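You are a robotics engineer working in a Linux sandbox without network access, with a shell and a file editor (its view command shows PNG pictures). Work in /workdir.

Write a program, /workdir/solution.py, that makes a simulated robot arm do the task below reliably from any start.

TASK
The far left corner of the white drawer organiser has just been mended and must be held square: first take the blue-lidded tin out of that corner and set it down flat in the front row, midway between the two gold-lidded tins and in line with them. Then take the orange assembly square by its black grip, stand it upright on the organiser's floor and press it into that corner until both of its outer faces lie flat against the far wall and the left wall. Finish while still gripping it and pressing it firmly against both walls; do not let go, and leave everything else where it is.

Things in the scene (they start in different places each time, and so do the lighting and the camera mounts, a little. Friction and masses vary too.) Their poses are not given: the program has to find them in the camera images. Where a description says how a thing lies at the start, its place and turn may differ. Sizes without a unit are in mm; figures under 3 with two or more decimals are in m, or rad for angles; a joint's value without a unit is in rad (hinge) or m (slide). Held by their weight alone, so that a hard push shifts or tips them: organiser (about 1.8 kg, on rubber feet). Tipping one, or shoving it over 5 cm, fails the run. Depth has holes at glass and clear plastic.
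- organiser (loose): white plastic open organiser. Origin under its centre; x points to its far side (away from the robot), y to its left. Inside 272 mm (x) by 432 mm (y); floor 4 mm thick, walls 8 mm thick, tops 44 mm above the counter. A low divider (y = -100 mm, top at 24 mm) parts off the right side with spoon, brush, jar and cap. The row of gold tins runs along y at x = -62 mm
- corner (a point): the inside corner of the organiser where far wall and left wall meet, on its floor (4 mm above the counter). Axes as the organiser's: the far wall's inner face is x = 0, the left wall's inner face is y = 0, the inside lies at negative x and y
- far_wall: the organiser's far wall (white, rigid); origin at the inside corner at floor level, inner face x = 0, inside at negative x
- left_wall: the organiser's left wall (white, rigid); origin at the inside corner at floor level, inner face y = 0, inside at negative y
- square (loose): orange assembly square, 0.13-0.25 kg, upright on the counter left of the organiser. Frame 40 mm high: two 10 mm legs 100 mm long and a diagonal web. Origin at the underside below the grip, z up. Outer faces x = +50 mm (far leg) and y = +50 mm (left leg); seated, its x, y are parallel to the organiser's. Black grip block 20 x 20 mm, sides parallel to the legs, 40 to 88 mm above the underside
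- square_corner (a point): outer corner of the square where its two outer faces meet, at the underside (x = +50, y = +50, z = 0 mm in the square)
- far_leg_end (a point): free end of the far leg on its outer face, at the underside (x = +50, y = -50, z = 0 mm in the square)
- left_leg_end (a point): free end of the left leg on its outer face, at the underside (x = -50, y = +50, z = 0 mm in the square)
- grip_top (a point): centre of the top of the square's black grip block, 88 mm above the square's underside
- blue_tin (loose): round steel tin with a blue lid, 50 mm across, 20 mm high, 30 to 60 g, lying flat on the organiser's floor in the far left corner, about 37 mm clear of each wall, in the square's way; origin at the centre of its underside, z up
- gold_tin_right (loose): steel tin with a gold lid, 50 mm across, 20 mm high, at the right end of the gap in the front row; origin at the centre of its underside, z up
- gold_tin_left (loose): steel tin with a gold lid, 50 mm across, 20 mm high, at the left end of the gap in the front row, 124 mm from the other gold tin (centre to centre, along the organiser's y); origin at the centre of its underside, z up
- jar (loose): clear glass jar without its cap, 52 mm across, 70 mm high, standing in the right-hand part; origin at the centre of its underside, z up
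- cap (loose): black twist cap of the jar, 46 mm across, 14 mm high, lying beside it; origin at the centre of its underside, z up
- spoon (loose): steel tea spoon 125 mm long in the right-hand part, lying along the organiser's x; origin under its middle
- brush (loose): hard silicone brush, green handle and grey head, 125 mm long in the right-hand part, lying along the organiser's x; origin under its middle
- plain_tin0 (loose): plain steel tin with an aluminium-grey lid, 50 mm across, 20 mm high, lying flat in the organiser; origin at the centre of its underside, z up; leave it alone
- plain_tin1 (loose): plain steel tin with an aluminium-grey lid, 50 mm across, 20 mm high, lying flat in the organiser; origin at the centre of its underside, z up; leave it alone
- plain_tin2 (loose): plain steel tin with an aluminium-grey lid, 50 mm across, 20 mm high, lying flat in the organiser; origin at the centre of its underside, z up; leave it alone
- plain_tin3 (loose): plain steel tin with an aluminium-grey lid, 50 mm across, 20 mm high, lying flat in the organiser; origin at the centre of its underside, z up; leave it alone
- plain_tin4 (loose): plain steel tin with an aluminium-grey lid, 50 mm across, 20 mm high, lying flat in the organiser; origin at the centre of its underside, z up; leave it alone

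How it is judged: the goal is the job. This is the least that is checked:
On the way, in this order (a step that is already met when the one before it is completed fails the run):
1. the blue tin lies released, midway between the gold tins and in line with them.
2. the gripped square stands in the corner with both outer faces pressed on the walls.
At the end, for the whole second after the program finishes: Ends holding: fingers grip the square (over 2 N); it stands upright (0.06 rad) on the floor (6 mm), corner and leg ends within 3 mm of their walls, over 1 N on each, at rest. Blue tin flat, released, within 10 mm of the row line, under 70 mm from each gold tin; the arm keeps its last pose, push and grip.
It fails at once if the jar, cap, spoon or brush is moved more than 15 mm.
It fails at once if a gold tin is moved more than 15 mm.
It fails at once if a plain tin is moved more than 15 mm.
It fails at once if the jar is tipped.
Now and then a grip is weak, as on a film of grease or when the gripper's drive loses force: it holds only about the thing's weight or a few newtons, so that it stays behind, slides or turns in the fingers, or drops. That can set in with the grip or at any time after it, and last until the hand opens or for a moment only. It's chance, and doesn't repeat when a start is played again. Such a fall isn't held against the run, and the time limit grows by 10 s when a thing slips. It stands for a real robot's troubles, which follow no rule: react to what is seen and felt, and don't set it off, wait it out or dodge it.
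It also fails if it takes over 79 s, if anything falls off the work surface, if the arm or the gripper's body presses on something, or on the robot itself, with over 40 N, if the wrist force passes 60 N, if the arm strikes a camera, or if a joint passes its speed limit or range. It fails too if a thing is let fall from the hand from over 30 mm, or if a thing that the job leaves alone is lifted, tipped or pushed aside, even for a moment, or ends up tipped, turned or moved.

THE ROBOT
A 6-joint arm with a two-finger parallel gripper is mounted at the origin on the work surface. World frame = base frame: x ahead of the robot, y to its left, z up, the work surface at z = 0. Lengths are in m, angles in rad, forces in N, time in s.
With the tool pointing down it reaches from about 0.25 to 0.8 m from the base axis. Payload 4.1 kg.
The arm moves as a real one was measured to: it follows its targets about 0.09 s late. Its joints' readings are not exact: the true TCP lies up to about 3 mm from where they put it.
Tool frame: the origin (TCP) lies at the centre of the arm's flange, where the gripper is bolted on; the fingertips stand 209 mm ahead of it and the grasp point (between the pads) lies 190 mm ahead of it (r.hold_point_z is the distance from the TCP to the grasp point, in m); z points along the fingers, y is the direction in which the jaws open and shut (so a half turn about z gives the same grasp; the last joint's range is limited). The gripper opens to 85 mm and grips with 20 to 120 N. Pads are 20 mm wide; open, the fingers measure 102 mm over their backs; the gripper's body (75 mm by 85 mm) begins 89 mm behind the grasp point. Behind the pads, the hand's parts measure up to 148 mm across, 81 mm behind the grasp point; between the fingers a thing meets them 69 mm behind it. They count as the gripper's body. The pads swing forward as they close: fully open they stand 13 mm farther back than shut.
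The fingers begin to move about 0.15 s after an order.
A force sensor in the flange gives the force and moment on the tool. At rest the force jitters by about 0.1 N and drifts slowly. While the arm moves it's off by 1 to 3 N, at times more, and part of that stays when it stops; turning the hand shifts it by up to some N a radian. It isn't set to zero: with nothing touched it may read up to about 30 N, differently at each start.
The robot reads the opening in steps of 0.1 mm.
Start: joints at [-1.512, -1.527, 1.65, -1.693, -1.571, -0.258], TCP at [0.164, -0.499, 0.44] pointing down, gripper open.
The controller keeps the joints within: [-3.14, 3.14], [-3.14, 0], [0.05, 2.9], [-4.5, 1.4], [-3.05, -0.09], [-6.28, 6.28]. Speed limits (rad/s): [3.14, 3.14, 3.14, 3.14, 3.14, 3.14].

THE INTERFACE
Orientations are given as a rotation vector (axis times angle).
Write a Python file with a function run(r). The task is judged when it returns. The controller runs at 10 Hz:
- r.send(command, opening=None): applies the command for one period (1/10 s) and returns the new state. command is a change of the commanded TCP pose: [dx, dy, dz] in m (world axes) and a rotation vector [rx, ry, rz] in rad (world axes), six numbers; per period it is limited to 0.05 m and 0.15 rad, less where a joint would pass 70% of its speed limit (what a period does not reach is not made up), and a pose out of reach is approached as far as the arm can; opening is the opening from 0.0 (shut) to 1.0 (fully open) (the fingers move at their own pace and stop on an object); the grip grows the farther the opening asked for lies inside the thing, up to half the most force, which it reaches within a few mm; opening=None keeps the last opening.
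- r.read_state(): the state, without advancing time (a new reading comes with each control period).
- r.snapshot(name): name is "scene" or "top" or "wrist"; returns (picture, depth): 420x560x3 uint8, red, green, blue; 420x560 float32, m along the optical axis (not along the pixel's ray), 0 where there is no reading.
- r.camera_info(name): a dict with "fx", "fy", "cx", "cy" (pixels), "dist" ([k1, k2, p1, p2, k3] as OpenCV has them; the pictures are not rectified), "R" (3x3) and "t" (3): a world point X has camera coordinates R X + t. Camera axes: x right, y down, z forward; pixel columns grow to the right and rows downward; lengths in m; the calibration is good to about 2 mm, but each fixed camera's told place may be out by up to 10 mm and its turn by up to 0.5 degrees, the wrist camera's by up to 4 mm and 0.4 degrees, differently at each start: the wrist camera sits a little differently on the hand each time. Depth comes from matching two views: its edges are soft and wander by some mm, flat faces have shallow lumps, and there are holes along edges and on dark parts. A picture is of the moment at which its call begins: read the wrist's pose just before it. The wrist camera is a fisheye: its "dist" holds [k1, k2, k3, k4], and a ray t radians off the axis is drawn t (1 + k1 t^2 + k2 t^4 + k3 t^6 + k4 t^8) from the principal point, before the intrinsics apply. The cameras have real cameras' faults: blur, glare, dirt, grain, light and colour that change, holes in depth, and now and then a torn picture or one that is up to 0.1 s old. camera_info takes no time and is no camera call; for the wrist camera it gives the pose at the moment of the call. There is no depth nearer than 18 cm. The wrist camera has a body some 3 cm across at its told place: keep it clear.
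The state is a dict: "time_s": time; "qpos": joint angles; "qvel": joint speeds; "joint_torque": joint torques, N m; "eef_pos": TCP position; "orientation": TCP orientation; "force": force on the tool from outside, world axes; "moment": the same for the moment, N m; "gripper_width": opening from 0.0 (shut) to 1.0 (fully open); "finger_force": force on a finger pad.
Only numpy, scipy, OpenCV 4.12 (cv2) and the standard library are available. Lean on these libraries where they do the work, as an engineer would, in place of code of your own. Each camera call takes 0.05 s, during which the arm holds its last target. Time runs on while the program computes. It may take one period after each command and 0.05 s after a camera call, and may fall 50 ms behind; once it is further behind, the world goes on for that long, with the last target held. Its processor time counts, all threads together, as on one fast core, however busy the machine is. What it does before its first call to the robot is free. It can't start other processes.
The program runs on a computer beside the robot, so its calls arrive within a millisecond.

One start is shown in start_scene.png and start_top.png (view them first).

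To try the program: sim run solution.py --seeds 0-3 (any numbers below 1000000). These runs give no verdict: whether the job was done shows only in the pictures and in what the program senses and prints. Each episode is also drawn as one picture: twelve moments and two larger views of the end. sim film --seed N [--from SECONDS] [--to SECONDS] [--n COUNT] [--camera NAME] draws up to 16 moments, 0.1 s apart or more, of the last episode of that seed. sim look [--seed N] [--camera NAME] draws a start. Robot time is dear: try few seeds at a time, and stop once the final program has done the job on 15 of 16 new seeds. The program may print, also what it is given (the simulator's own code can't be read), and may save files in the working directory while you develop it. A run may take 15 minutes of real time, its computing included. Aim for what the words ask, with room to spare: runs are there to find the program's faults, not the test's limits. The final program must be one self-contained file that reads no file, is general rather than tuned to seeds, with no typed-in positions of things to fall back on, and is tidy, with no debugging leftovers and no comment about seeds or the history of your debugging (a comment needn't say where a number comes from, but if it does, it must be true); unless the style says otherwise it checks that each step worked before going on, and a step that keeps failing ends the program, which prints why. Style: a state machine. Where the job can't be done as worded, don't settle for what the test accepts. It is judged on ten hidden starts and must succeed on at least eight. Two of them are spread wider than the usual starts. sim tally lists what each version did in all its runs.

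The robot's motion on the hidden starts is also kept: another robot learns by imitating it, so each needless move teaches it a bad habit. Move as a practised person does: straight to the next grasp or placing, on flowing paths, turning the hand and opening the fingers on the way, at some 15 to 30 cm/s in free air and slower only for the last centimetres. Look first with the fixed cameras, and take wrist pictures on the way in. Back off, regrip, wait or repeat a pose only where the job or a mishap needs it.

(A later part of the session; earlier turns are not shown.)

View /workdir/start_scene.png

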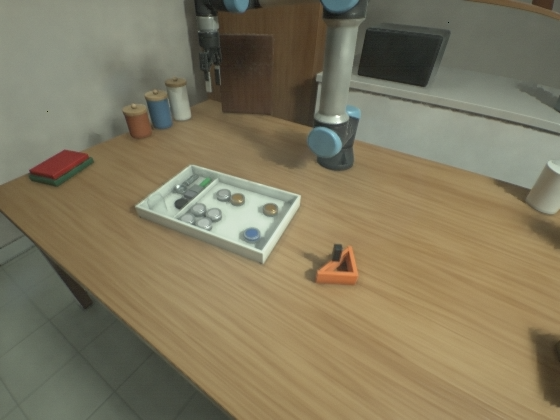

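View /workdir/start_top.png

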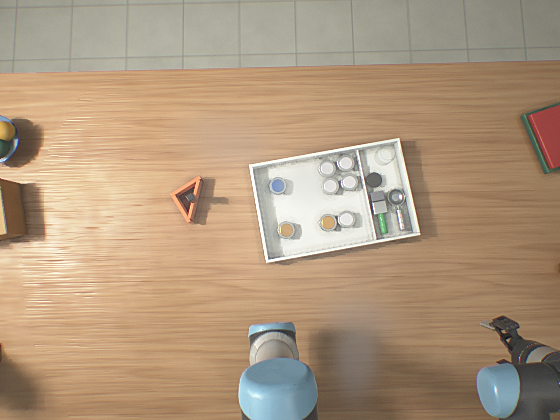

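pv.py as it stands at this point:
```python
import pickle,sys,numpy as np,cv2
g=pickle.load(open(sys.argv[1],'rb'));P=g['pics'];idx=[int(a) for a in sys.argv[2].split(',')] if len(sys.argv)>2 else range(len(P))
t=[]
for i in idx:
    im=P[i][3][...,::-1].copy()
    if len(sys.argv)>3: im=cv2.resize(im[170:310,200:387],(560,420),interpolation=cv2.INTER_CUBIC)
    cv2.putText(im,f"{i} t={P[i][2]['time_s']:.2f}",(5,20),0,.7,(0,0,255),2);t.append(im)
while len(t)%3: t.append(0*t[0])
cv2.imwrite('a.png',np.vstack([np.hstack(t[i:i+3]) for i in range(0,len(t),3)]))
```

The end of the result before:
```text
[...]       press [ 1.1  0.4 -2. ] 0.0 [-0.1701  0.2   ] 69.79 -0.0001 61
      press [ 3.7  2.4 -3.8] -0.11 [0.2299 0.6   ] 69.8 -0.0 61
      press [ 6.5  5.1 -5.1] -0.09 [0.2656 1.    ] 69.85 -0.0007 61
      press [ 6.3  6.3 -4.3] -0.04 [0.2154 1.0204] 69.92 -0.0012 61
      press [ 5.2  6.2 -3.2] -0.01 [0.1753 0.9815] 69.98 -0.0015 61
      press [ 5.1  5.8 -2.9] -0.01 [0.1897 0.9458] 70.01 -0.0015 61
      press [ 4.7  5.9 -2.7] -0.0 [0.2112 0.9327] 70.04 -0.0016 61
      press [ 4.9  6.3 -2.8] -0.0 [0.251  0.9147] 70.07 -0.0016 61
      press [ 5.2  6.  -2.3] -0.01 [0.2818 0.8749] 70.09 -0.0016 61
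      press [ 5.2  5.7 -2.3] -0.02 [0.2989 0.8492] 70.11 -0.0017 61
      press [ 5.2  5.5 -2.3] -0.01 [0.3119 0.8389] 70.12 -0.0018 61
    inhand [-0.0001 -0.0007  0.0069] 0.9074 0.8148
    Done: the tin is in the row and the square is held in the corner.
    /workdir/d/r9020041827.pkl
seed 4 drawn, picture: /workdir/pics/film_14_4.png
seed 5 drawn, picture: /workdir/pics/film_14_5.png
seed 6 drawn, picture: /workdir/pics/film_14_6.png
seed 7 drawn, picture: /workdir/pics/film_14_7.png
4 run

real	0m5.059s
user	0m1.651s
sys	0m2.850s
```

```bash
cd /workdir; cat > tm.py <<'E'
import pickle,sys,numpy as np
for f in sys.argv[1:]:
    g=pickle.load(open(f,'rb'));t=np.array([0]+[s['time_s'] for _,_,s in g['log']]);d=np.diff(t)
    print(f,[(round(a,1).item(),round(b,2).item()) for a,b in zip(t[1:],d) if b>.155],t[-1])
E
python3 tm.py d/r90*.pkl; python3 pv.py d/r9021882454.pkl 5,7,8,9,10,11,12,13,15 z
```

View /workdir/a.png

```text
d/r9017023782.pkl [(1.4, 1.37)] 16.5167
d/r9017377494.pkl [(1.7, 1.7)] 18.1
d/r9020041827.pkl [(1.3, 1.3)] 17.3
d/r9021882454.pkl [(1.0, 0.98)] 16.575
```

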